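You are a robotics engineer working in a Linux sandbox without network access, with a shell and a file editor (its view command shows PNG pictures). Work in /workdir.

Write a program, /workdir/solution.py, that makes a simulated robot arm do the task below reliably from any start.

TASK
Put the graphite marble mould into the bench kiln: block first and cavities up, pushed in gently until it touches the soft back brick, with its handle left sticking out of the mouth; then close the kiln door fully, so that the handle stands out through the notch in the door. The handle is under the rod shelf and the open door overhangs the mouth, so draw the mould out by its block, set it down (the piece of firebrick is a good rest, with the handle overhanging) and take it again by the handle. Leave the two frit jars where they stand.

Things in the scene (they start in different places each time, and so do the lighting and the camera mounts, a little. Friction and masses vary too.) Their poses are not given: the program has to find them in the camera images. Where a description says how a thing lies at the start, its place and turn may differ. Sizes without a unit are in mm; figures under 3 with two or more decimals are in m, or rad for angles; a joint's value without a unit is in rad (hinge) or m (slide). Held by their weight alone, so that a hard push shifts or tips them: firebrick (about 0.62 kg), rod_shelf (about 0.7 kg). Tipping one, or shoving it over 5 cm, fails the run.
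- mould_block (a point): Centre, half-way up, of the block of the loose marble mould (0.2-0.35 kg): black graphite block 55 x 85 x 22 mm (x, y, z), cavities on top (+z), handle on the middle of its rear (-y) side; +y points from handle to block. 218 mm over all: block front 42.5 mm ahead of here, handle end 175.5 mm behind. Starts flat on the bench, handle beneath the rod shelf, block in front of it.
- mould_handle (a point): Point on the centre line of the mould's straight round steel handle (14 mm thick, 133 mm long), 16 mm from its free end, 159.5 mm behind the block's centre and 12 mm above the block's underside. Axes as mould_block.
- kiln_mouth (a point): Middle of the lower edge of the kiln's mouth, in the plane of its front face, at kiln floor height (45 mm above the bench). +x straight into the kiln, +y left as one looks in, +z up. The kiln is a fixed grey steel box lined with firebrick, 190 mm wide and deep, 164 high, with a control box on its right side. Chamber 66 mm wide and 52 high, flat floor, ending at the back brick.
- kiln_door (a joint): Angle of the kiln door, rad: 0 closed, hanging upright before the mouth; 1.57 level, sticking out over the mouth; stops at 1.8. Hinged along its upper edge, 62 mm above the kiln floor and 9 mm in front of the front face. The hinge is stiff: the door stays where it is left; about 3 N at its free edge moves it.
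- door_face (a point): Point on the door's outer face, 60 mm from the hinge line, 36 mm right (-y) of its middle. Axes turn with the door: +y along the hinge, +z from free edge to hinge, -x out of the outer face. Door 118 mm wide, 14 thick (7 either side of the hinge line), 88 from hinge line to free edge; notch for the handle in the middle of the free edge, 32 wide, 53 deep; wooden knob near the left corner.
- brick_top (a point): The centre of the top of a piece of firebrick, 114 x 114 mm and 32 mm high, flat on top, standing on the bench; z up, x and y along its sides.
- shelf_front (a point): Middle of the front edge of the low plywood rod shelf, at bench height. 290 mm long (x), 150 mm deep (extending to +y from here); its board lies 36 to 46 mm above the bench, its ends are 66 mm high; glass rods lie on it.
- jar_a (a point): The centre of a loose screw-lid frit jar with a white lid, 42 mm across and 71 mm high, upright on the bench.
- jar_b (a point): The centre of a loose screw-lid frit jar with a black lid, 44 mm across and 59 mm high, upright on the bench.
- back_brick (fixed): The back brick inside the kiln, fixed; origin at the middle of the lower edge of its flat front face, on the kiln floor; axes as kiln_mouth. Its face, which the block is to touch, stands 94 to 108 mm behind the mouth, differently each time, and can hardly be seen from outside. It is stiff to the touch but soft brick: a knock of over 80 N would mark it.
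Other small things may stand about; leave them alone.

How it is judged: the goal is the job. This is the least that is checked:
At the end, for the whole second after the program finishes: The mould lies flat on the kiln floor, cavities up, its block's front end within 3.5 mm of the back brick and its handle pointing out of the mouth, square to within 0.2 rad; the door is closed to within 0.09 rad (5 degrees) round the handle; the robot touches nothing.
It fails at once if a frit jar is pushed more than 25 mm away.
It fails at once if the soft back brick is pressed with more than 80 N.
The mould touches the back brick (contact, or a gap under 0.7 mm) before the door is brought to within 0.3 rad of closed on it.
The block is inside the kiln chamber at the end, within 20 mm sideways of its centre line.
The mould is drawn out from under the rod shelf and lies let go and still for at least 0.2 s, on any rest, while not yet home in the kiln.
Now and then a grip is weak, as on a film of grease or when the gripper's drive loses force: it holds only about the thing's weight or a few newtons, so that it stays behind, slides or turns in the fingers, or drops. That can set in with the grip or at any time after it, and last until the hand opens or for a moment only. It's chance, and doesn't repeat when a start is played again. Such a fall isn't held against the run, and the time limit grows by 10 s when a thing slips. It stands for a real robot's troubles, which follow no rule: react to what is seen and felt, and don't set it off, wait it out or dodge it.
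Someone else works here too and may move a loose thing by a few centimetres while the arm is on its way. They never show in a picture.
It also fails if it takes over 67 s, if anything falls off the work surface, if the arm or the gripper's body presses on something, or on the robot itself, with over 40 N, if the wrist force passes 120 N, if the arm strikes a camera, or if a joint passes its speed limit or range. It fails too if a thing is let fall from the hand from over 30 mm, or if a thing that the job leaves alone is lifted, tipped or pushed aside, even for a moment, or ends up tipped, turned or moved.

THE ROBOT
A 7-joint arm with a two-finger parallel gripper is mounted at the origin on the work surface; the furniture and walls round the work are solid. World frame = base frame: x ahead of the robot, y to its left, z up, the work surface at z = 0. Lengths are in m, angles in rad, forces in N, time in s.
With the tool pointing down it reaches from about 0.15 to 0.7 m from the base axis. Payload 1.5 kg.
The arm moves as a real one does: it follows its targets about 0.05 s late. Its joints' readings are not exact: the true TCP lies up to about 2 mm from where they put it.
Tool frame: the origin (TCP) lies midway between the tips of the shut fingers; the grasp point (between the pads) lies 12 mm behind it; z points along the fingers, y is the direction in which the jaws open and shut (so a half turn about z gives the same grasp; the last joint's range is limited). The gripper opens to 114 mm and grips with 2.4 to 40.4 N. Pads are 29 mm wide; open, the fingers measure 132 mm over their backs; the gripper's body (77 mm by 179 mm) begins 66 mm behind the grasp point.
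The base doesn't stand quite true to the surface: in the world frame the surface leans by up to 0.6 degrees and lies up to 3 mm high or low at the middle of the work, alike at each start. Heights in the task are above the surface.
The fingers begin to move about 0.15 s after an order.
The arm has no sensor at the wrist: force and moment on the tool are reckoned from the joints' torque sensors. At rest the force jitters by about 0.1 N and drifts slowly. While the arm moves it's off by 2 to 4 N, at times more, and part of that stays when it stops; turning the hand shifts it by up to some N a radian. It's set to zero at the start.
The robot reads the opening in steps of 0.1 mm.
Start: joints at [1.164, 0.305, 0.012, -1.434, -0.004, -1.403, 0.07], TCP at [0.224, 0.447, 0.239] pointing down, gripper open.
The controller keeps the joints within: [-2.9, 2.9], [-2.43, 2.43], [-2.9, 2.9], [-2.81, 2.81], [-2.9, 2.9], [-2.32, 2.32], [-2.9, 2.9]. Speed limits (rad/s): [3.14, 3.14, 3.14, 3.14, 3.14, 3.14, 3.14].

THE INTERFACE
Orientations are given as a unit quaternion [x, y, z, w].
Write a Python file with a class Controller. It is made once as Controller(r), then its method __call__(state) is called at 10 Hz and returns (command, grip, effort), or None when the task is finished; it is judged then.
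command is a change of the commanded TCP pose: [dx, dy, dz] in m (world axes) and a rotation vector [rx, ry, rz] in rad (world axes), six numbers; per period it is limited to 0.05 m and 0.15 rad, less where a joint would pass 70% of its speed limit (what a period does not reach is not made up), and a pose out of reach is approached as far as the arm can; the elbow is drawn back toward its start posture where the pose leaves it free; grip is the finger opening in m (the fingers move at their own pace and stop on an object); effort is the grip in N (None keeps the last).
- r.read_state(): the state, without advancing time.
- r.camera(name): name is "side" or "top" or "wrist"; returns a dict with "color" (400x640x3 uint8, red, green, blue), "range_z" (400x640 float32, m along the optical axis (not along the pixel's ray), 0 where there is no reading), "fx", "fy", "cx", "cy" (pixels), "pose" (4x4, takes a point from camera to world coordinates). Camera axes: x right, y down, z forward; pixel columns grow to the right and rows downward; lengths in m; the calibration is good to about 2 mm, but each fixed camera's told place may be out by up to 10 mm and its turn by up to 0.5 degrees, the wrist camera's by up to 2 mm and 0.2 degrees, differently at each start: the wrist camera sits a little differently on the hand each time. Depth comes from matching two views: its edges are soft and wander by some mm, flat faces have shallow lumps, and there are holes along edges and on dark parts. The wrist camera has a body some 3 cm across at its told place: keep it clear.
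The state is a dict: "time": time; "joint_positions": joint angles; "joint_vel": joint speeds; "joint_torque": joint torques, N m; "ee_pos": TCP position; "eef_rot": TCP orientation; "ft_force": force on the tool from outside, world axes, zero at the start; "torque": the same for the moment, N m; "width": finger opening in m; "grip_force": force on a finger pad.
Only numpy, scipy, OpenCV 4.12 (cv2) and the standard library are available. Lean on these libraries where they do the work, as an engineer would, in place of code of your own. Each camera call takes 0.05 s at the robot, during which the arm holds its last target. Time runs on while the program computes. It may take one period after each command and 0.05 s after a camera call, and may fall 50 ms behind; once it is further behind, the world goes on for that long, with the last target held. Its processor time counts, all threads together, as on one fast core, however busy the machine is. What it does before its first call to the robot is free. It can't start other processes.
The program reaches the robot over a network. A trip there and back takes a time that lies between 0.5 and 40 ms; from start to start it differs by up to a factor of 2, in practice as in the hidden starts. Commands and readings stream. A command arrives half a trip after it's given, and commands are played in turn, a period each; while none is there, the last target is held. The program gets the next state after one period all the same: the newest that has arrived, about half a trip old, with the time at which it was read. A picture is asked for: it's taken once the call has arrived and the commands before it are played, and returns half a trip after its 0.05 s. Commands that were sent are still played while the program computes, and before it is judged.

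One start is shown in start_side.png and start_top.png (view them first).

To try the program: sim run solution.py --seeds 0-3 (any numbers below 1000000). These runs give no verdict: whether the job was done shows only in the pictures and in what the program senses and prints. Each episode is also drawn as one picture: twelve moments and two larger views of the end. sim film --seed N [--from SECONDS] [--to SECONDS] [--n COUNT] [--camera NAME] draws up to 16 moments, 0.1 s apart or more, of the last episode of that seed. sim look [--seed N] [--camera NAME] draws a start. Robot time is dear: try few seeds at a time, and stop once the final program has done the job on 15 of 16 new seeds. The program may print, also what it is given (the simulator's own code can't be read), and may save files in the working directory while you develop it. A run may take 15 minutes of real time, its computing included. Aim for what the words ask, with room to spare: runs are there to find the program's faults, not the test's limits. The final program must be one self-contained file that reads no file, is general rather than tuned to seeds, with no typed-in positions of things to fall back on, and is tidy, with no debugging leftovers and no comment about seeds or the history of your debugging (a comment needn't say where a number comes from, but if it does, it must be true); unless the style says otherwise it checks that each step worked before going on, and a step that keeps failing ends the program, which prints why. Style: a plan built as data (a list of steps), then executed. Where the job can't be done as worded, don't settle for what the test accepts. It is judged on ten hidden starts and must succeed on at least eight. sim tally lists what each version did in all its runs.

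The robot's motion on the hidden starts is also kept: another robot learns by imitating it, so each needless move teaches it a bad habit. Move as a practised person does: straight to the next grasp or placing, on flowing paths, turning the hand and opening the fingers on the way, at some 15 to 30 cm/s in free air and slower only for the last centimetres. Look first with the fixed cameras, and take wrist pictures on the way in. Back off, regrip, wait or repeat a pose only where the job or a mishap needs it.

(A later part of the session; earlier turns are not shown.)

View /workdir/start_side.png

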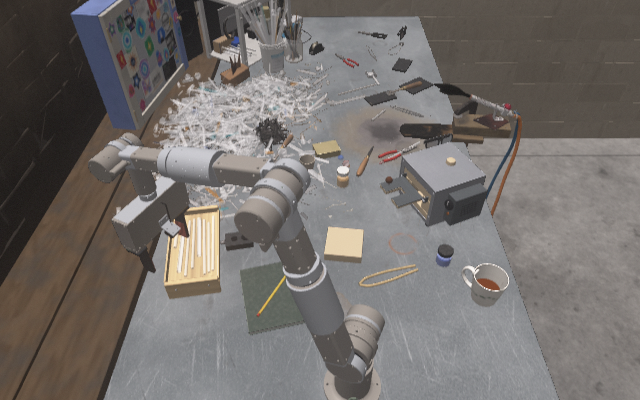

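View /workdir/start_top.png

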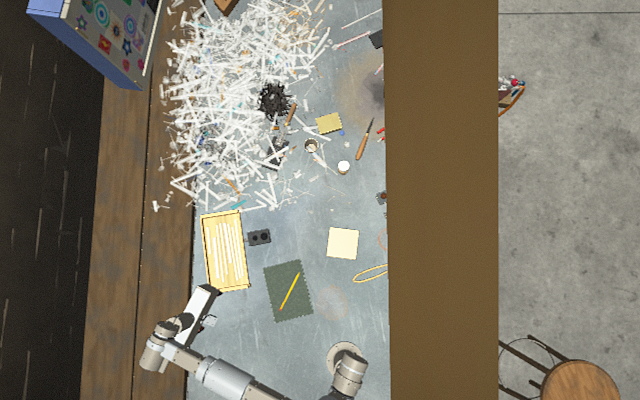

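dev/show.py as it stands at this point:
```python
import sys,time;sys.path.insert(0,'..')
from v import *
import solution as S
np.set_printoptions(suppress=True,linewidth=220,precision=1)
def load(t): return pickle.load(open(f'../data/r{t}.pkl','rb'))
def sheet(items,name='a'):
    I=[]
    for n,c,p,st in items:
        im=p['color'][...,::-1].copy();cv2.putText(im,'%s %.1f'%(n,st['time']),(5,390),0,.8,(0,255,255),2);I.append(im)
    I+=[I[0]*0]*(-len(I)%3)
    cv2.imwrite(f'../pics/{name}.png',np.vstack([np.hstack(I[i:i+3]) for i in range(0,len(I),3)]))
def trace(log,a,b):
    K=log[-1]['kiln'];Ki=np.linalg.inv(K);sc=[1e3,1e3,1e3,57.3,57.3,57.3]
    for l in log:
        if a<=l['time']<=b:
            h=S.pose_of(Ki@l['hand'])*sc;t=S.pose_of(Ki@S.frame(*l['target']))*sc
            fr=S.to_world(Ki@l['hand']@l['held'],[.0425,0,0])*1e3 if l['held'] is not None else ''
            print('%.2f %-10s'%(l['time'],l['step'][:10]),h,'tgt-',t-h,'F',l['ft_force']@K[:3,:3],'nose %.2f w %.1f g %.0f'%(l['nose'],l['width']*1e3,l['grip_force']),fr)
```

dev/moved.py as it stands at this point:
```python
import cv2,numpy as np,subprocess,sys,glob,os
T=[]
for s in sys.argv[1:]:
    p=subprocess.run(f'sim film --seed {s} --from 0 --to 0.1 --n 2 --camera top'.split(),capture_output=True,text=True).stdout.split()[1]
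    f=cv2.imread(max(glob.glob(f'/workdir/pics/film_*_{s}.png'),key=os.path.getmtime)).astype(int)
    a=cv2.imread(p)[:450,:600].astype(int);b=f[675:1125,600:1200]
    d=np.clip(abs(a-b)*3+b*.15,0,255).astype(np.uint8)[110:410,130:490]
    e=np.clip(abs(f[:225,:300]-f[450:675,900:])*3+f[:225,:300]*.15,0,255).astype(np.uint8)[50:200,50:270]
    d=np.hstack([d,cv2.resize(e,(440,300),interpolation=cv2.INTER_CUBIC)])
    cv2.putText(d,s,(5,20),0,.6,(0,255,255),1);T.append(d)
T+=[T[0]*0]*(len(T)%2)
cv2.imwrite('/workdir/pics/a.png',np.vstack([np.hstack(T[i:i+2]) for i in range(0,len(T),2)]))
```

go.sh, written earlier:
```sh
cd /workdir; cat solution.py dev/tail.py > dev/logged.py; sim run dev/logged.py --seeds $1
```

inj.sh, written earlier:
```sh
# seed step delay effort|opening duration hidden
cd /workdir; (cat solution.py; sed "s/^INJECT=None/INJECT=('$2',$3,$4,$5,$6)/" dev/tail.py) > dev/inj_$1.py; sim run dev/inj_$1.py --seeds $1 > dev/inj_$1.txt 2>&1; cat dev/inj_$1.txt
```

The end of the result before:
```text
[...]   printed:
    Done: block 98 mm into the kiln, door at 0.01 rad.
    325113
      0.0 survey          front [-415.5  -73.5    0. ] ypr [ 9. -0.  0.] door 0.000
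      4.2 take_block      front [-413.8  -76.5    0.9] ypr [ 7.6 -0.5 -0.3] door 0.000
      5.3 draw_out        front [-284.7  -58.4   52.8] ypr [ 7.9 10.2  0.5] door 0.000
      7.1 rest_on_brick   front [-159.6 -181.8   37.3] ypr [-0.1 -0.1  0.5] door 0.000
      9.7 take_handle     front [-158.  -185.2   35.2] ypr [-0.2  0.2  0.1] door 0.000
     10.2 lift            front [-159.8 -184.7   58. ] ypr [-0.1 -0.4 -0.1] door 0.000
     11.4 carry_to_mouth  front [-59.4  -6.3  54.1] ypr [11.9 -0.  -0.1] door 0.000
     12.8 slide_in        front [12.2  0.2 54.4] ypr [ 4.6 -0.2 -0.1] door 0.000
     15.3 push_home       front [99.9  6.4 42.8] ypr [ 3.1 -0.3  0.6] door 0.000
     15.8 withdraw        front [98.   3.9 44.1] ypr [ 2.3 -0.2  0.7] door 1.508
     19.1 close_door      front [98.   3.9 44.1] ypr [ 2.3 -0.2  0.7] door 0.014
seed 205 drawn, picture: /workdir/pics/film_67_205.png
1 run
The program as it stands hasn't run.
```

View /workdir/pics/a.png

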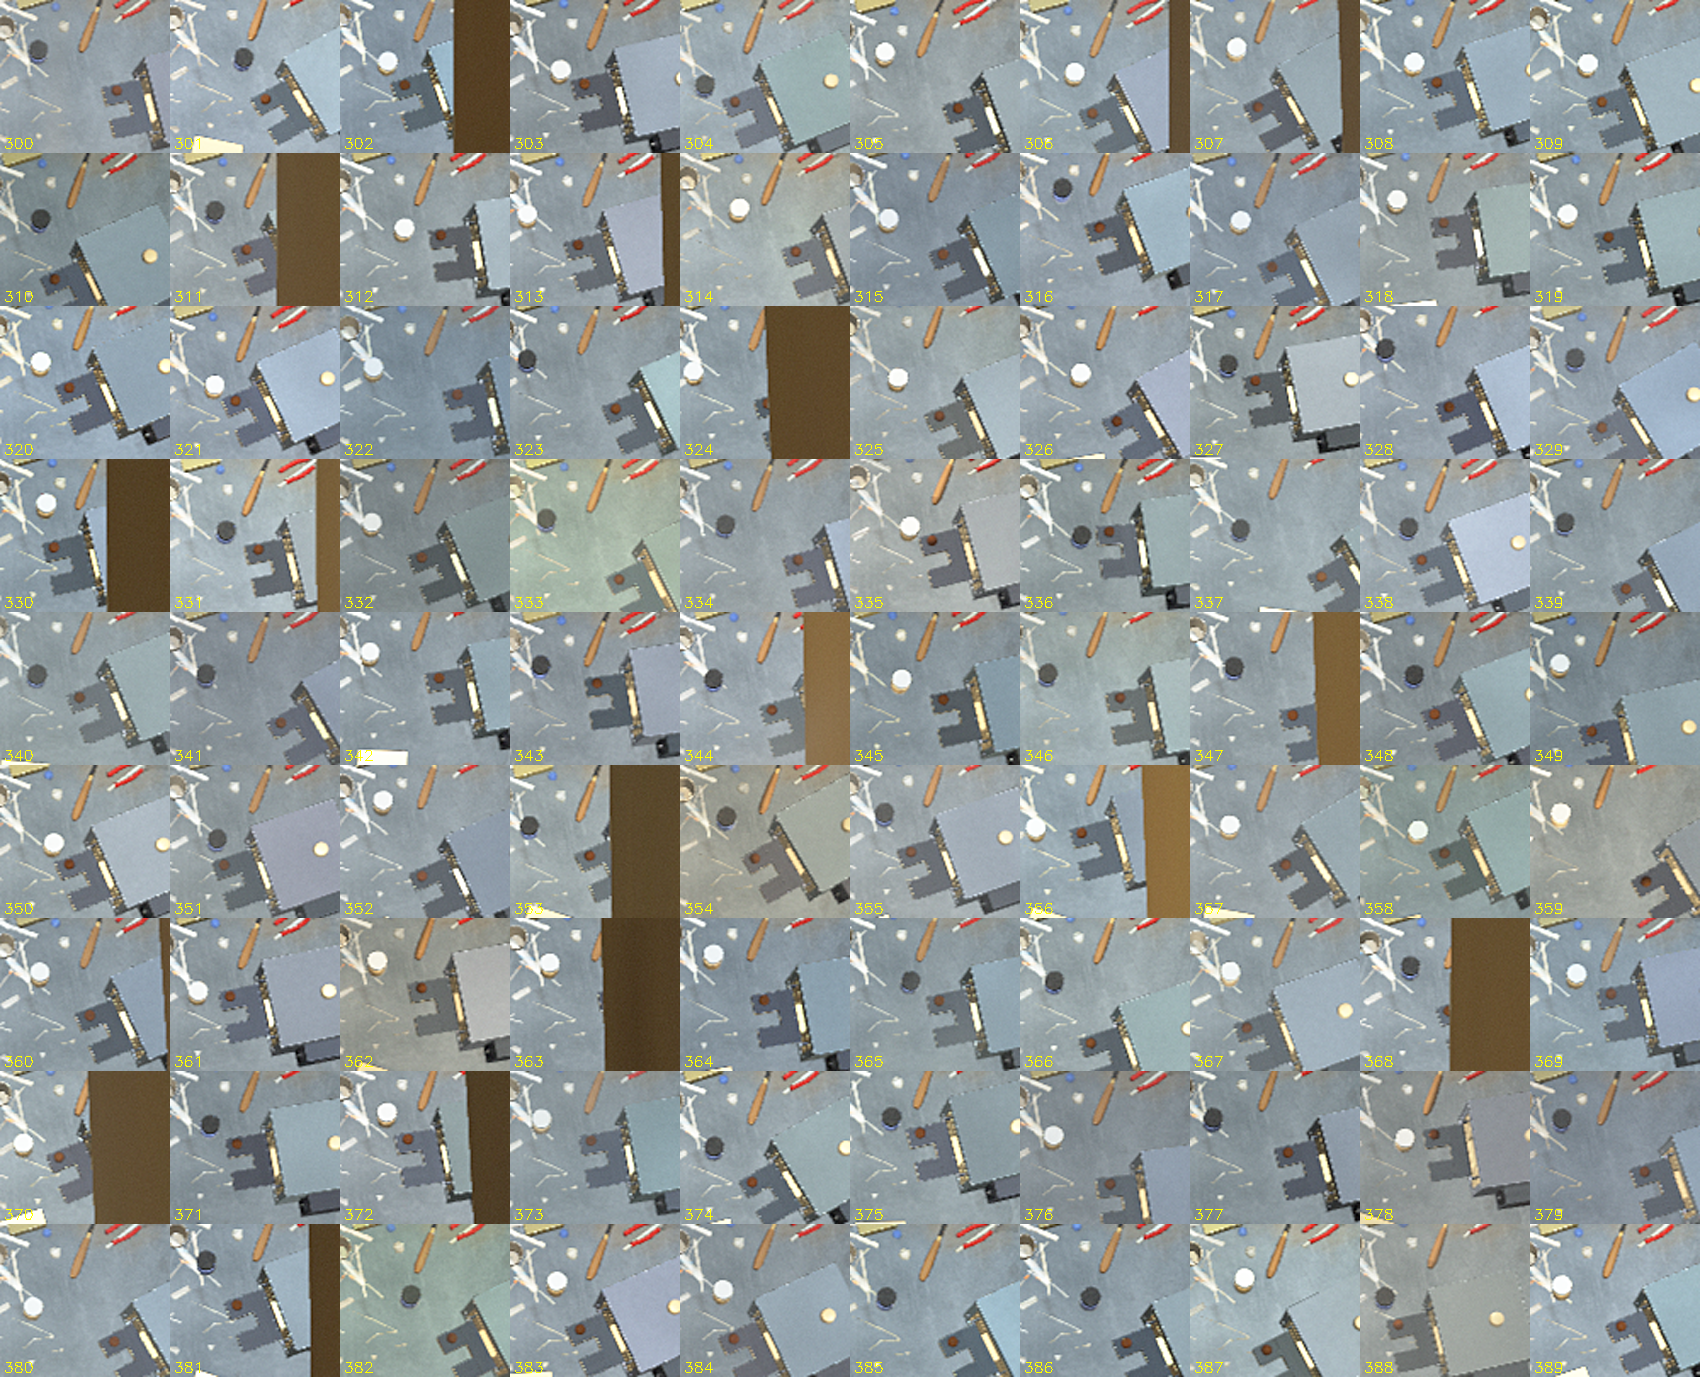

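```bash
cd /workdir && sim tally | tail -3; cd dev; python3 -c "
from show import *
log,pics=load('325113');trace(log,11.2,15.9)" | cut -c1-170
```

```bash
cd /workdir && sim run solution.py --seeds 312,336,378,363 | grep -v "printed:" | cut -c1-160; sim tally | tail -1
```

```text
version 21, dev/logged.py: 1 runs, on seeds 205; peak wrist force 12 N, highest fall 0 mm, largest shift of a thing to be left alone 15 mm
version 22, dev/logged.py: 1 runs, on seeds 205; peak wrist force 12 N, highest fall 0 mm, largest shift of a thing to be left alone 0 mm
The program as it stands hasn't run.
11.20 carry_to_m [-271.3  -53.9   65.9   12.    40.4    0.2] tgt- [15.5  4.7 -1.2  0.2  0.2 -0.2] F [ 0.2 -1.1 -2.8] nose 0.00 w 13.4 g 40 [-78.3 -12.9  54.1]
11.30 carry_to_m [-261.1  -49.1   66.4   12.    40.5    0.3] tgt- [13.1  3.1 -1.7 -0.2  0.1 -0.3] F [-0.1 -0.9 -2.3] nose 0.00 w 13.4 g 40 [-68.2  -7.5  55.1]
11.40 slide_in   [-252.5  -47.2   65.6   11.9   40.5    0.2] tgt- [ 8.8  5.3 -0.3 -1.1  0.  -0.2] F [-1.1 -0.4  0.3] nose 0.00 w 13.4 g 40 [-59.4  -6.3  54.1]
11.56 slide_in   [-245.4  -45.7   64.2   10.7   40.6    0.4] tgt- [ 5.9  7.8  1.6 -0.9 -0.1 -0.4] F [-1.5 -2.8 -0.4] nose 0.00 w 13.4 g 40 [-51.5  -8.6  53.2]
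11.66 slide_in   [-244.8  -39.8   65.    10.9   40.6    0. ] tgt- [ 9.4  5.8  1.4 -2.1 -0.  -0. ] F [-1.3 -1.1 -1.7] nose 0.00 w 13.4 g 40 [-50.8  -2.8  53.8]
11.76 slide_in   [-238.1  -36.5   66.3    9.1   40.7    0.2] tgt- [ 6.9  6.6  0.6 -1.5 -0.2 -0.2] F [-0.5 -1.7 -2. ] nose 0.00 w 13.4 g 40 [-43.2  -5.   55.6]
11.86 slide_in   [-232.1  -32.5   66.4    7.7   40.6    0.3] tgt- [ 5.1  6.5  1.1 -1.1 -0.1 -0.3] F [-0.3 -0.3  0.1] nose 0.00 w 13.4 g 40 [-36.5  -5.5  55.4]
11.96 slide_in   [-226.4  -28.7   67.1    6.7   40.7    0.2] tgt- [ 3.9  6.4  0.9 -1.  -0.1 -0.2] F [-2.1 -1.6 -1.2] nose 0.00 w 13.4 g 40 [-30.4  -5.4  56.2]
12.06 slide_in   [-223.6  -24.5   67.1    5.8   40.5    0.2] tgt- [ 6.4  4.5  1.2 -0.7 -0.  -0.2] F [ 0.  -1.5 -1.6] nose 0.00 w 13.4 g 40 [-27.2  -4.2  55.8]
12.16 slide_in   [-219.8  -21.    67.5    5.4   40.5    0.1] tgt- [ 8.1  1.9  0.8 -0.3  0.  -0.1] F [-0.2 -2.  -3.4] nose 0.00 w 13.4 g 40 [-23.3  -2.6  56.1]
12.26 slide_in   [-214.8  -19.5   67.6    5.4   40.5   -0.2] tgt- [ 8.7  0.9  0.7 -0.3  0.   0.2] F [-0.7 -1.6 -1.3] nose 0.00 w 13.4 g 40 [-18.2  -1.8  56.2]
12.36 slide_in   [-211.   -18.8   67.     4.4   40.4    0.3] tgt- [11.1  0.8  1.3  0.5  0.2 -0.3] F [-0.3 -1.9 -3.2] nose 0.00 w 13.4 g 40 [-14.3  -3.   55. ]
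12.46 slide_in   [-207.1  -16.6   67.1    5.4   40.3   -0. ] tgt- [13.9 -0.7  1.2 -0.5  0.2  0. ] F [-0.8 -1.9 -2.3] nose 0.00 w 13.4 g 40 [-10.5   1.5  55.1]
12.56 slide_in   [-202.   -16.4   66.6    5.3   40.4   -0.1] tgt- [15.7 -0.2  1.7 -0.5  0.1  0.1] F [-1.3 -0.3 -2.4] nose 0.00 w 13.4 g 40 [-5.4  1.5 54.8]
12.66 slide_in   [-193.8  -16.3   66.3    5.2   40.5   -0.1] tgt- [14.2  0.4  1.6 -0.5  0.   0.1] F [-1.1 -0.6  0. ] nose 0.00 w 13.4 g 40 [ 2.9  1.  54.8]
12.76 push_home  [-184.6  -16.1   66.2    4.9   40.6   -0.1] tgt- [11.7  1.   0.6 -0.3  0.   0.1] F [-1.4 -0.9 -1. ] nose 0.00 w 13.4 g 40 [12.2  0.2 54.4]
12.93 push_home  [-174.2  -16.1   66.5    3.5   40.7    0.5] tgt- [ 7.9  1.7 -0.9  0.9 -0.1 -0.5] F [ 0.4 -0.2 -1.6] nose 0.00 w 13.4 g 40 [22.8 -3.  55.1]
13.03 push_home  [-172.4  -14.2   65.7    4.7   40.5    0. ] tgt- [12.8  0.5 -1.3 -0.5  0.1 -0. ] F [-0.9 -1.9 -1.6] nose 0.00 w 13.4 g 40 [24.4  1.9 53.9]
13.12 push_home  [-166.   -13.4   65.7    4.3   40.5    0.2] tgt- [13.1  0.5 -2.4 -0.2  0.2 -0.2] F [-0.1 -0.8 -2.1] nose 0.00 w 13.4 g 40 [30.8  1.8 53.6]
13.22 push_home  [-157.6  -12.5   66.1    3.3   40.6    0.8] tgt- [11.4  0.3 -4.   0.6  0.1 -0.8] F [-0.6 -0.6 -1.3] nose 0.00 w 13.4 g 40 [39.4  0.7 54.5]
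13.32 push_home  [-149.6  -12.2   64.3    3.3   40.6    0.6] tgt- [10.1  0.8 -3.3  0.5  0.1 -0.6] F [-0.4 -1.1 -1.7] nose 0.00 w 13.4 g 40 [47.4  0.3 52.6]
13.43 push_home  [-141.5  -12.    62.3    3.2   40.6    0.4] tgt- [ 8.7  1.4 -2.6  0.4  0.1 -0.4] F [-1.6 -2.4 -0.7] nose 0.00 w 13.4 g 40 [55.5 -0.2 50.8]
13.53 push_home  [-134.6  -11.7   60.6    3.2   40.7    0.2] tgt- [ 8.4  1.9 -2.   0.3  0.  -0.2] F [-1.  -0.5 -2.1] nose 0.00 w 13.4 g 40 [62.5 -0.5 49.3]
13.62 push_home  [-129.1  -11.3   58.5    3.4   40.7   -0.1] tgt- [ 9.5  2.2 -1.1 -0.1  0.   0.1] F [-0.6 -1.1 -1.5] nose 0.00 w 13.4 g 40 [68.   0.2 47.1]
13.72 push_home  [-122.9  -10.9   56.8    3.4   40.7   -0.2] tgt- [ 9.3  2.4 -0.2 -0.3  0.   0.2] F [-0.9  0.1 -1.5] nose 0.00 w 13.4 g 40 [74.2  0.3 45.6]
13.82 push_home  [-116.4  -10.4   55.9    3.1   40.8   -0.1] tgt- [ 7.1  2.1  0.4  0.1 -0.   0.1] F [ 0.1 -2.5 -1.1] nose 0.00 w 13.4 g 40 [80.8 -0.1 44.9]
13.93 push_home  [-110.7   -9.5   55.8    2.9   40.8    0. ] tgt- [ 4.6  1.2  0.4  0.2 -0.1 -0. ] F [ 0.5 -0.7 -1.3] nose 0.00 w 13.4 g 40 [86.5  0.4 44.9]
14.03 push_home  [-107.3   -8.8   55.7    2.9   40.8    0.1] tgt- [ 3.6  0.6  0.4  0.2 -0.1 -0.1] F [-1.  -1.6 -1.4] nose 0.00 w 13.4 g 40 [89.9  1.2 44.8]
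14.12 push_home  [-104.8   -8.4   55.8    2.9   40.8    0.1] tgt- [ 3.3  0.1  0.4  0.2 -0.  -0.1] F [ 0.1 -1.8 -1.8] nose 0.00 w 13.4 g 40 [92.3  1.7 44.8]
14.22 push_home  [-102.9   -8.    55.8    2.9   40.8    0.1] tgt- [ 3.5 -0.2  0.4  0.2 -0.  -0.1] F [ 0.1 -2.  -1.8] nose 0.00 w 13.4 g 40 [94.3  2.2 44.7]
14.32 push_home  [-101.    -7.7   55.8    2.9   40.7    0.2] tgt- [ 3.7 -0.6  0.3  0.2 -0.  -0.2] F [-1.7 -0.9 -1.2] nose 0.00 w 13.4 g 40 [96.2  2.7 44.7]
14.43 push_home  [-99.   -7.4  55.9   3.   40.7   0.2] tgt- [ 3.9 -0.9  0.3  0.2 -0.  -0.2] F [-0.6 -1.6 -0.4] nose 0.00 w 13.4 g 40 [98.1  3.1 44.7]
14.53 push_home  [-97.4  -7.   55.8   2.9  40.7   0.3] tgt- [ 4.4 -1.3  0.4  0.2  0.1 -0.3] F [-2.  -2.1 -0.8] nose 0.00 w 13.4 g 40 [99.8  3.5 44.4]
14.62 push_home  [-97.7  -6.3  55.9   3.   40.7   0.3] tgt- [ 6.9 -2.   0.2  0.1  0.  -0.3] F [-1.6 -1.1 -0.6] nose 0.00 w 13.4 g 40 [99.4  4.8 44.7]
14.72 push_home  [-97.3  -5.8  55.5   2.9  40.6   0.5] tgt- [ 8.6 -2.5  0.7  0.2  0.2 -0.5] F [-6.2 -2.1  2.5] nose 0.00 w 13.4 g 40 [99.8  5.3 43.7]
14.82 push_home  [-97.2  -5.4  55.1   2.9  40.5   0.6] tgt- [10.7 -2.9  1.   0.2  0.3 -0.6] F [-8.  -3.7  3.8] nose 0.00 w 13.4 g 40 [99.9  5.8 43.1]
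14.93 push_home  [-97.1  -5.   54.9   2.8  40.4   0.7] tgt- [ 0.  0.  0. -0.  0. -0.] F [-10.9  -5.    5.9] nose 0.00 w 13.4 g 40 [99.9  6.3 42.6]
15.03 push_home  [-97.2  -4.8  54.9   2.8  40.4   0.8] tgt- [ 0.1 -0.2 -0.   0.1 -0.1 -0.1] F [-6.6 -3.5  2.8] nose 0.00 w 13.4 g 40 
15.12 push_home  [-97.3  -5.1  55.5   2.6  40.6   0.8] tgt- [ 0.2  0.1 -0.6  0.2 -0.2 -0.1] F [-2.4 -3.6  1.4] nose 0.00 w 13.4 g 40 
15.22 push_home  [-96.9  -4.5  55.7   3.1  40.7   0.6] tgt- [-0.2 -0.5 -0.8 -0.2 -0.3  0. ] F [-1.3 -1.4  0.4] nose 0.00 w 14.7 g 0 
15.32 withdraw   [-94.2  -4.9  55.6   3.3  40.6   0.4] tgt- [-4.7 -0.1  1.1 -0.6 -0.2  0.2] F [-2.  -1.3  0.3] nose 0.00 w 23.8 g 0 
15.43 withdraw   [-91.3  -6.2  55.9   2.9  40.7   0.3] tgt- [-12.7   1.3   5.9  -0.7  -0.3   0.2] F [-0.2 -1.2 -0. ] nose 0.00 w 33.1 g 0 
15.53 withdraw   [-94.   -7.6  57.1   2.5  40.6   0.1] tgt- [-18.6   2.6  13.4  -1.   -0.3   0.2] F [-0.1 -1.   0.3] nose 0.00 w 35.1 g 0 
15.62 withdraw   [-101.4   -7.6   61.5    2.    40.5   -0.2] tgt- [-21.    2.6  19.2  -1.4  -0.3   0.3] F [ 0.3 -2.5  0.2] nose 0.00 w 35.3 g 0 
15.72 withdraw   [-111.5   -7.    70.2    1.3   40.4   -0.3] tgt- [-16.9   2.   21.8  -1.2  -0.3   0.4] F [ 1.2 -0.6 -0. ] nose 0.00 w 35.4 g 0 
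15.82 close_door [-121.5   -6.3   80.5    0.7   40.3   -0.4] tgt- [-7.3 -4.1 25.5 -0.6 -0.2  0.4] F [ 0.2 -1.4  0.1] nose 0.00 w 35.4 g 0
```

```text
seed 312: ran (20.81 s, 0.13 s of it while the program computed)
  peaks (forces smoothed over 0.04 s; joint_speed as a share of its limit): {'wrist_N': 11.16, 'joint_speed': 0.41}
    Done: block 101 mm into the kiln, door at 0.01 rad.
seed 336: ran (21.5 s, 0.13 s of it while the program computed)
  peaks (forces smoothed over 0.04 s; joint_speed as a share of its limit): {'wrist_N': 10.18, 'joint_speed': 0.38}
    Done: block 101 mm into the kiln, door at 0.02 rad.
seed 378: ran (20.6 s, 0.13 s of it while the program computed)
  peaks (forces smoothed over 0.04 s; joint_speed as a share of its limit): {'wrist_N': 11.17, 'joint_speed': 0.44}
    Done: block 97 mm into the kiln, door at 0.04 rad.
seed 363: ran (21.47 s, 0.12 s of it while the program computed)
  peaks (forces smoothed over 0.04 s; joint_speed as a share of its limit): {'wrist_N': 10.07, 'joint_speed': 0.42}
    Done: block 108 mm into the kiln, door at 0.01 rad.
seed 312 drawn, picture: /workdir/pics/film_71_312.png
seed 336 drawn, picture: /workdir/pics/film_71_336.png
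seed 363 drawn, picture: /workdir/pics/film_71_363.png
seed 378 drawn, picture: /workdir/pics/film_71_378.png
4 run
version 23, solution.py as it stands: 4 runs, on seeds 312,336,363,378; peak wrist force 11 N, highest fall 0 mm, largest shift of a thing to be left alone 0 mm
```

```bash
cd /workdir && sim run solution.py --seeds 400-407 | grep -v "printed:\|drawn" | cut -c1-160; sim tally | tail -1
```

```text
seed 400: ran (20.35 s, 0.13 s of it while the program computed)
  peaks (forces smoothed over 0.04 s; joint_speed as a share of its limit): {'wrist_N': 10.06, 'joint_speed': 0.44}
    Done: block 99 mm into the kiln, door at 0.01 rad.
seed 401: ran (22.64 s, 0.12 s of it while the program computed)
  peaks (forces smoothed over 0.04 s; joint_speed as a share of its limit): {'wrist_N': 11.49, 'joint_speed': 0.54}
    Could not close the door: the door stays open by 0.09 rad.
    Done: block 108 mm into the kiln, door at 0.02 rad.
seed 402: ran (20.97 s, 0.08 s of it while the program computed)
  peaks (forces smoothed over 0.04 s; joint_speed as a share of its limit): {'wrist_N': 12.34, 'joint_speed': 0.41}
    Done: block 104 mm into the kiln, door at 0.04 rad.
seed 403: ran (20.92 s, 0.12 s of it while the program computed)
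  peaks (forces smoothed over 0.04 s; joint_speed as a share of its limit): {'wrist_N': 12.58, 'joint_speed': 0.43}
    Done: block 102 mm into the kiln, door at 0.02 rad.
seed 404: ran (20.28 s, 0.17 s of it while the program computed)
  peaks (forces smoothed over 0.04 s; joint_speed as a share of its limit): {'wrist_N': 12.08, 'joint_speed': 0.41}
    Done: block 101 mm into the kiln, door at 0.01 rad.
seed 405: ran (17.39 s, 0.16 s of it while the program computed)
  peaks (forces smoothed over 0.04 s; joint_speed as a share of its limit): {'wrist_N': 16.52, 'joint_speed': 0.5}
    Could not slide it in: the block did not pass the mouth.
    Stopped: the mould cannot be found again.
seed 406: ran (24.17 s, 0.12 s of it while the program computed)
  peaks (forces smoothed over 0.04 s; joint_speed as a share of its limit): {'wrist_N': 12.7, 'joint_speed': 0.43}
    Could not lift it off the firebrick: the grip failed or the mould struck something.
    Done: block 108 mm into the kiln, door at 0.03 rad.
seed 407: ran (20.74 s, 0.14 s of it while the program computed)
  peaks (forces smoothed over 0.04 s; joint_speed as a share of its limit): {'wrist_N': 14.14, 'joint_speed': 0.49}
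    Done: block 94 mm into the kiln, door at 0.02 rad.
8 run
version 23, solution.py as it stands: 12 runs, on seeds 312,336,363,378,400-407; peak wrist force 16 N, highest fall 11 mm, largest shift of a thing to be left alone 3 mm
```

```bash
cd /workdir && p=$(sim film --seed 405 --from 11.4 --to 17.4 --n 16 --camera wrist | awk '{print $2}'); cp $p pics/c.png; cp $(ls -t pics/film_*_405.png | head -1) pics/b.png; python3 dev/moved.py 400 401 402 403 404 405 406 407
```

View /workdir/pics/c.png

View /workdir/pics/b.png

View /workdir/pics/a.png

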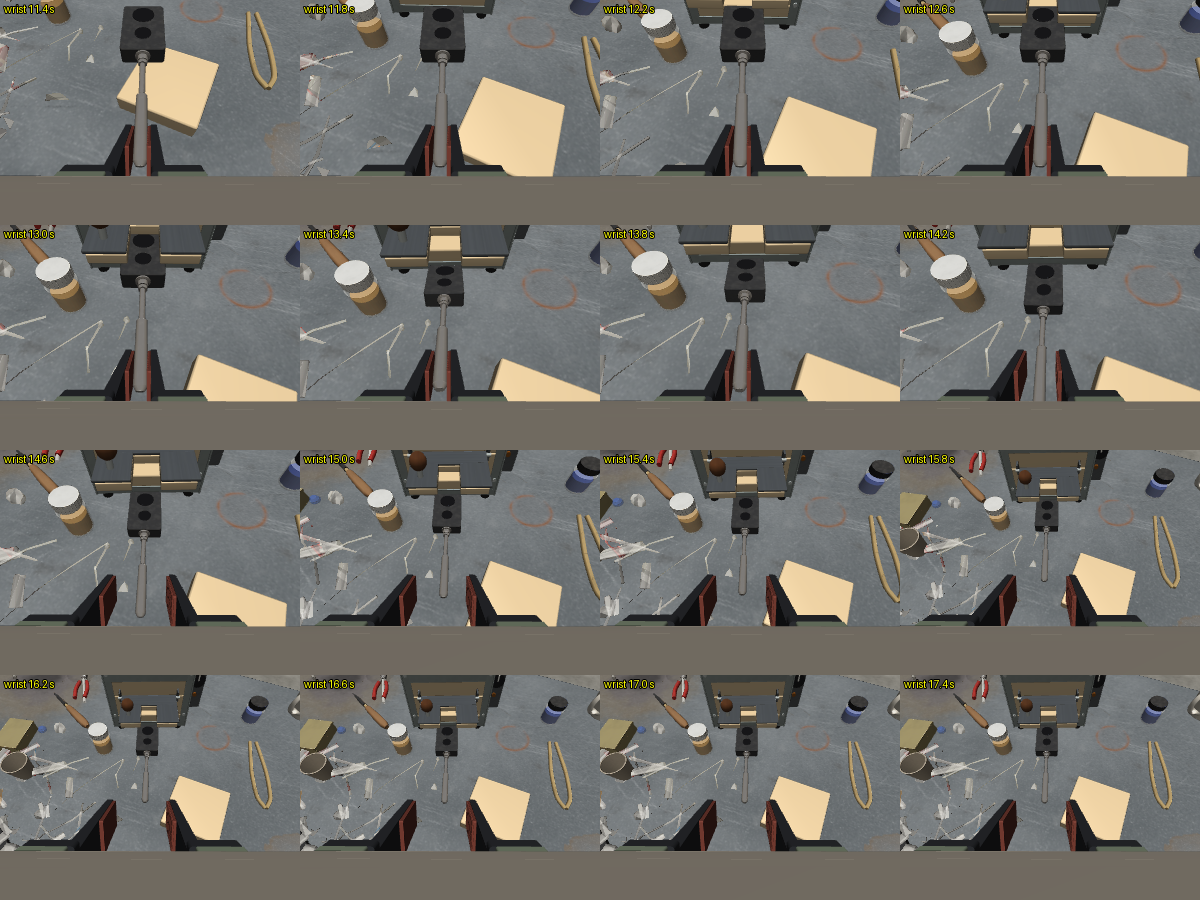

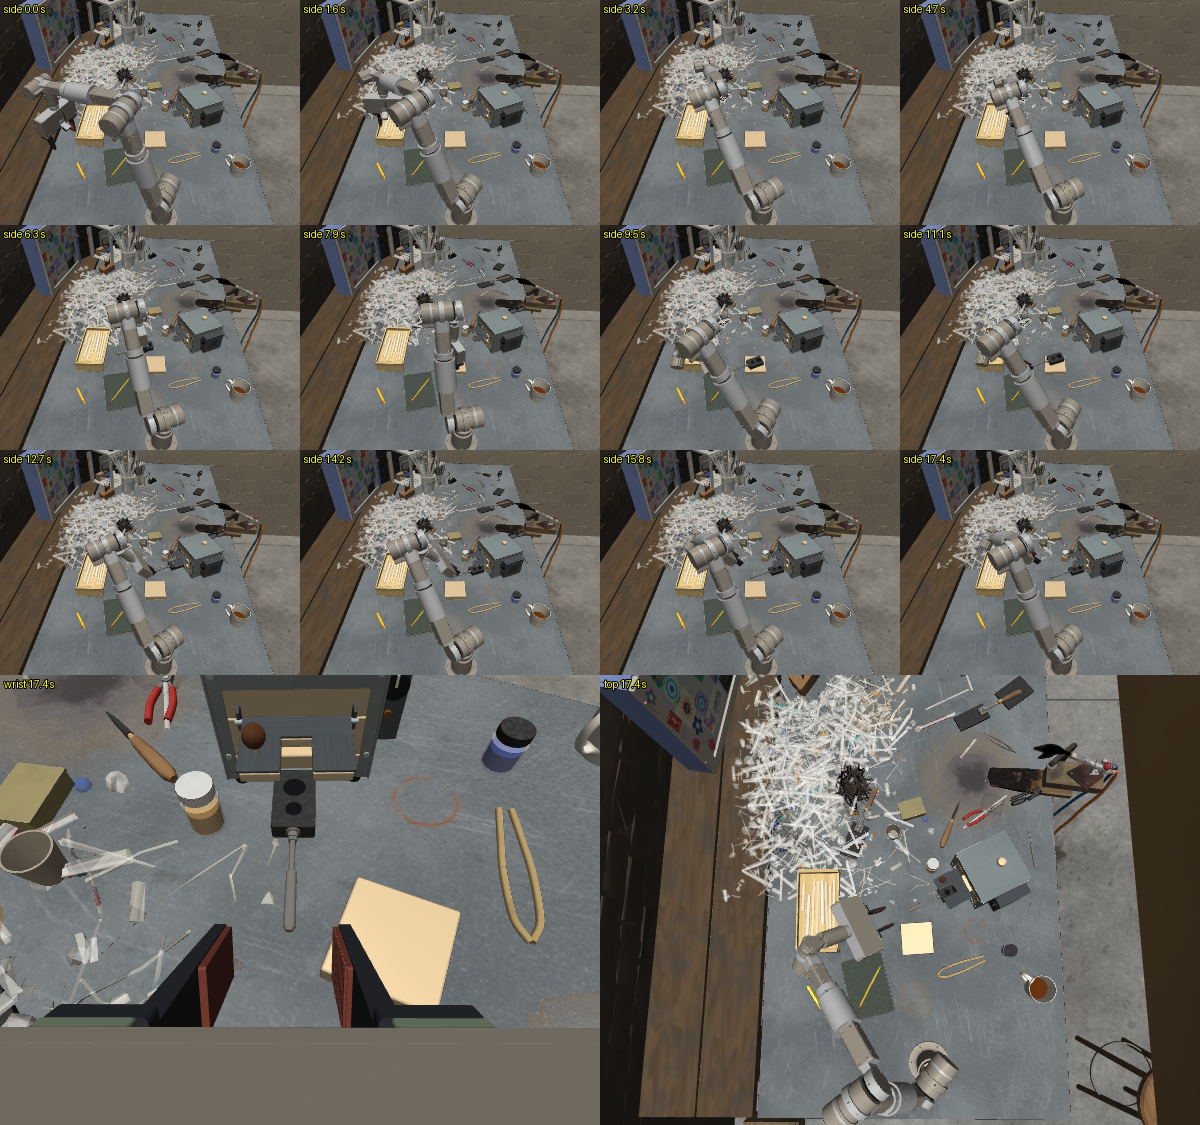

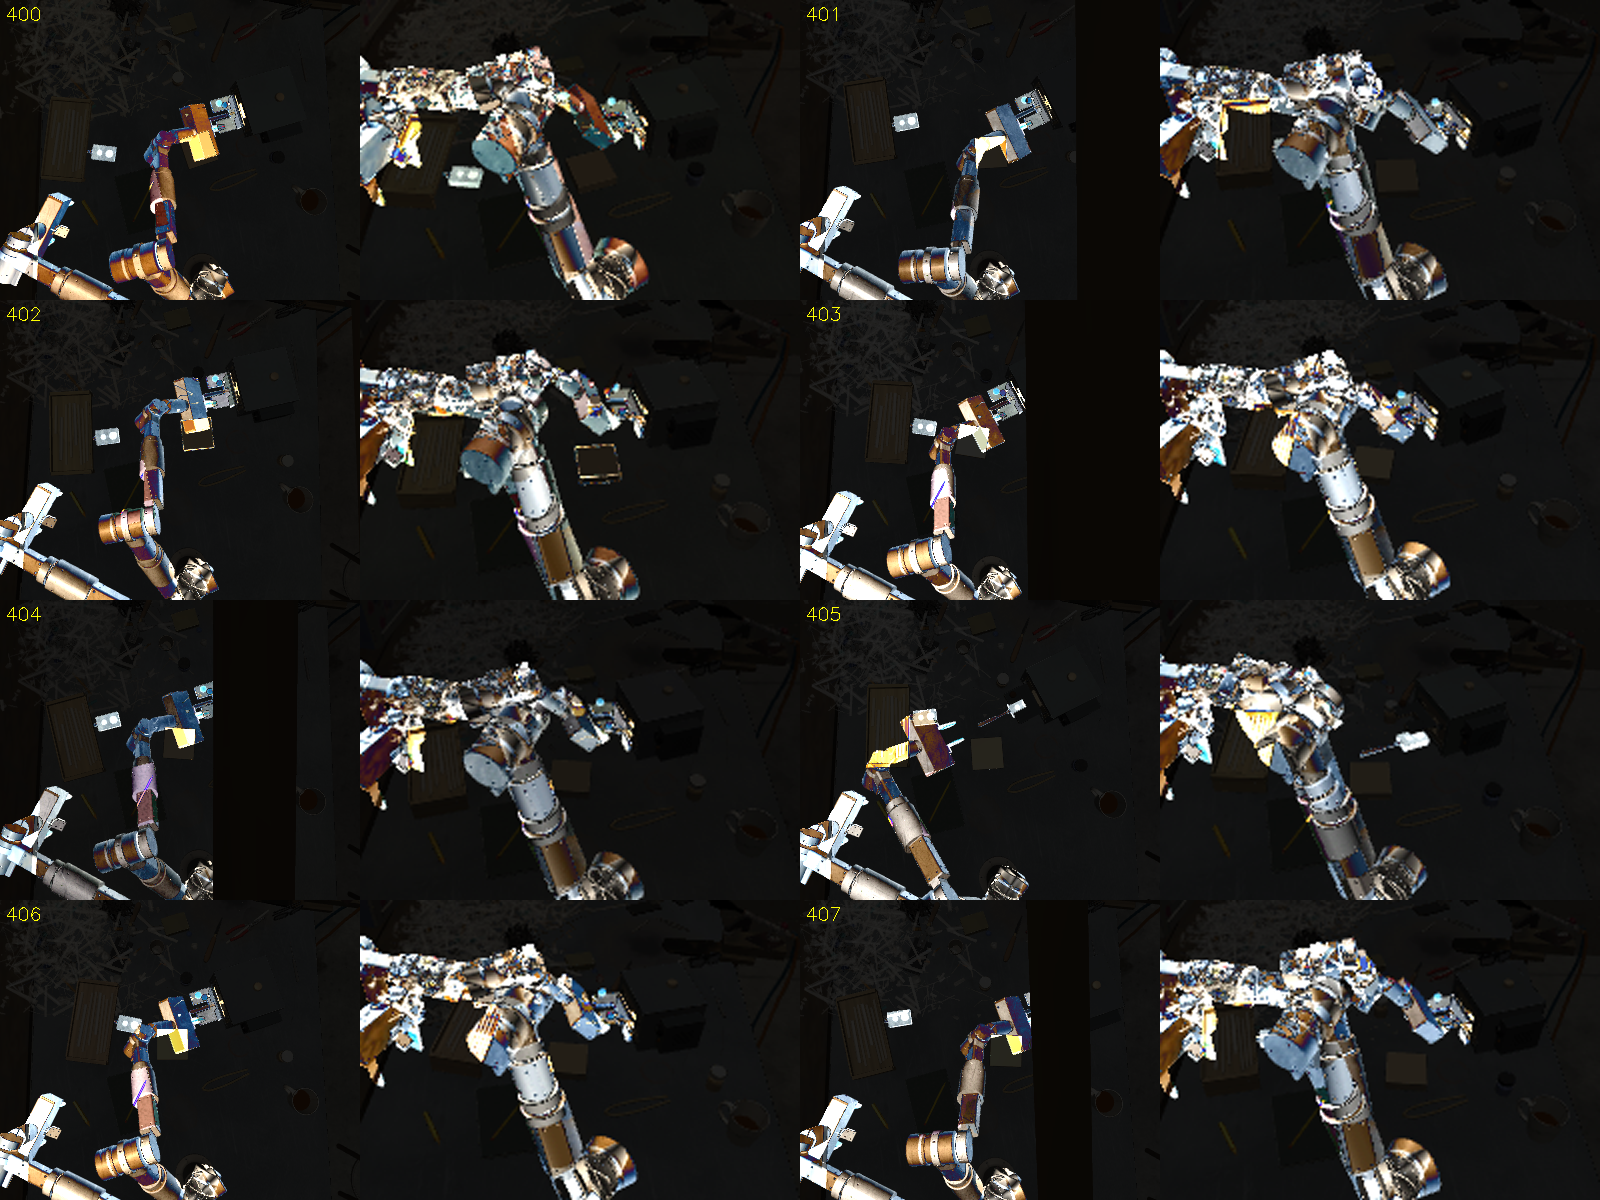

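```bash
cd /workdir && cat dev/inj.sh; bash dev/go.sh 401,402 | cut -c1-130; bash dev/inj.sh 405 slide_in 0.6 3 5 1 | cut -c1-130
```

```text
# seed step delay effort|opening duration hidden
cd /workdir; (cat solution.py; sed "s/^INJECT=None/INJECT=('$2',$3,$4,$5,$6)/" dev/tail.py) > dev/inj_$1.py; sim run dev/inj_$1.py --seeds $1 > dev/inj_$1.txt 2>&1; cat dev/inj_$1.txt
seed 401: ran (21.09 s, 0.14 s of it while the program computed)
  peaks (forces smoothed over 0.04 s; joint_speed as a share of its limit): {'wrist_N': 12.33, 'joint_speed': 0.54}
  printed:
    Done: block 106 mm into the kiln, door at 0.03 rad.
    053991
      0.0 survey          front [-431.4  158.8    0. ] ypr [-20.8  -0.    0. ] door 0.000
      4.5 take_block      front [-429.5  163.6    1.4] ypr [-15.4  -0.1   0.2] door 0.000
      5.6 draw_out        front [-305.   128.9   53.2] ypr [-15.2  10.3  -0.2] door 0.000
      7.6 rest_on_brick   front [-199.8  -58.6   36.1] ypr [0.1 0.1 0.3] door 0.000
     10.3 take_handle     front [-198.4  -60.8   35.5] ypr [-0.1  0.4 -0.1] door 0.000
     10.8 lift            front [-199.3  -60.1   58. ] ypr [ 0.1 -0.4  0.1] door 0.000
     11.8 carry_to_mouth  front [-58.6  -6.   53.2] ypr [ 1.  -0.2  0.2] door 0.000
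     13.1 slide_in        front [19.  -0.  55.8] ypr [-0.1  0.   0.4] door 0.000
     15.7 push_home       front [107.6   3.3  43.4] ypr [ 0.1 -0.1  0.9] door 0.000
     16.2 withdraw        front [105.5   6.9  43.4] ypr [ 1.  -0.3  0.8] door 1.711
     19.7 close_door      front [105.5   6.9  43.4] ypr [ 1.  -0.3  0.8] door 0.027
seed 402: ran (21.27 s, 0.18 s of it while the program computed)
  peaks (forces smoothed over 0.04 s; joint_speed as a share of its limit): {'wrist_N': 12.74, 'joint_speed': 0.41}
  printed:
    Done: block 105 mm into the kiln, door at 0.03 rad.
    608823
      0.0 survey          front [-450.6  -65.     0. ] ypr [-8.3 -0.   0. ] door 0.000
      4.4 take_block      front [-440.3  -59.6   -1.8] ypr [-5.  -0.4 -0.3] door 0.000
      5.5 draw_out        front [-315.7  -71.2   49.9] ypr [-5.  10.5  0.9] door 0.000
      7.3 rest_on_brick   front [-114.6 -119.5   32.5] ypr [-0.1 -0.1  0.2] door 0.000
     10.0 take_handle     front [-110.9 -119.    32.3] ypr [0.1 0.4 0.5] door 0.000
     10.5 lift            front [-111.8 -120.5   53.6] ypr [-0.2 -0.9  0.2] door 0.000
     11.7 carry_to_mouth  front [-66.8  -6.6  53.3] ypr [ 0.6 -0.3  0.2] door 0.000
     13.0 slide_in        front [12.9  1.4 56.4] ypr [0.2 0.1 0.5] door 0.000
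     15.7 push_home       front [106.7   4.3  42.7] ypr [ 0.6 -0.2  0.9] door 0.000
     16.2 withdraw        front [104.6   8.9  44.6] ypr [1.8 0.  0.7] door 1.741
     19.9 close_door      front [104.6   8.9  44.6] ypr [1.8 0.  0.7] door 0.027
seed 401 drawn, picture: /workdir/pics/film_81_401.png
seed 402 drawn, picture: /workdir/pics/film_81_402.png
2 run
seed 405: ran (16.89 s, 0.12 s of it while the program computed)
  peaks (forces smoothed over 0.04 s; joint_speed as a share of its limit): {'wrist_N': 7.32, 'joint_speed': 0.5}
  printed:
    Could not slide it in: the mould is not in the hand.
    Stopped: the mould cannot be found again.
    807001
      0.0 survey          front [-331.  119.    0.] ypr [-18.3  -0.    0. ] door 0.000
      4.5 take_block      front [-345.9  123.3    1.3] ypr [-21.8   0.3   0.5] door 0.000
      5.8 draw_out        front [-211.5   66.2   53.9] ypr [-21.6  10.5  -0.5] door 0.000
      7.7 rest_on_brick   front [-203.1  -85.6   36.8] ypr [-0.1  0.1  0.5] door 0.000
     10.4 take_handle     front [-202.7  -88.9   34.3] ypr [-0.2  0.5  0.3] door 0.000
     10.9 lift            front [-204.   -89.4   56.1] ypr [-0.  -0.5  0.6] door 0.000
     12.0 carry_to_mouth  front [-49.3  -2.6  55. ] ypr [ 1.5 -0.3  0.6] door 0.000
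     12.7 INJECT ('slide_in', 0.6, 3, 5, 1)
     13.1 slide_in        front [11.9  2.6 56.2] ypr [-0.2  0.3  0.5] door 0.000
     15.5 recover         front [15.4  4.6 45. ] ypr [ 0.4 -0.7  0.7] door 0.000
seed 405 drawn, picture: /workdir/pics/film_82_405.png
1 run
```

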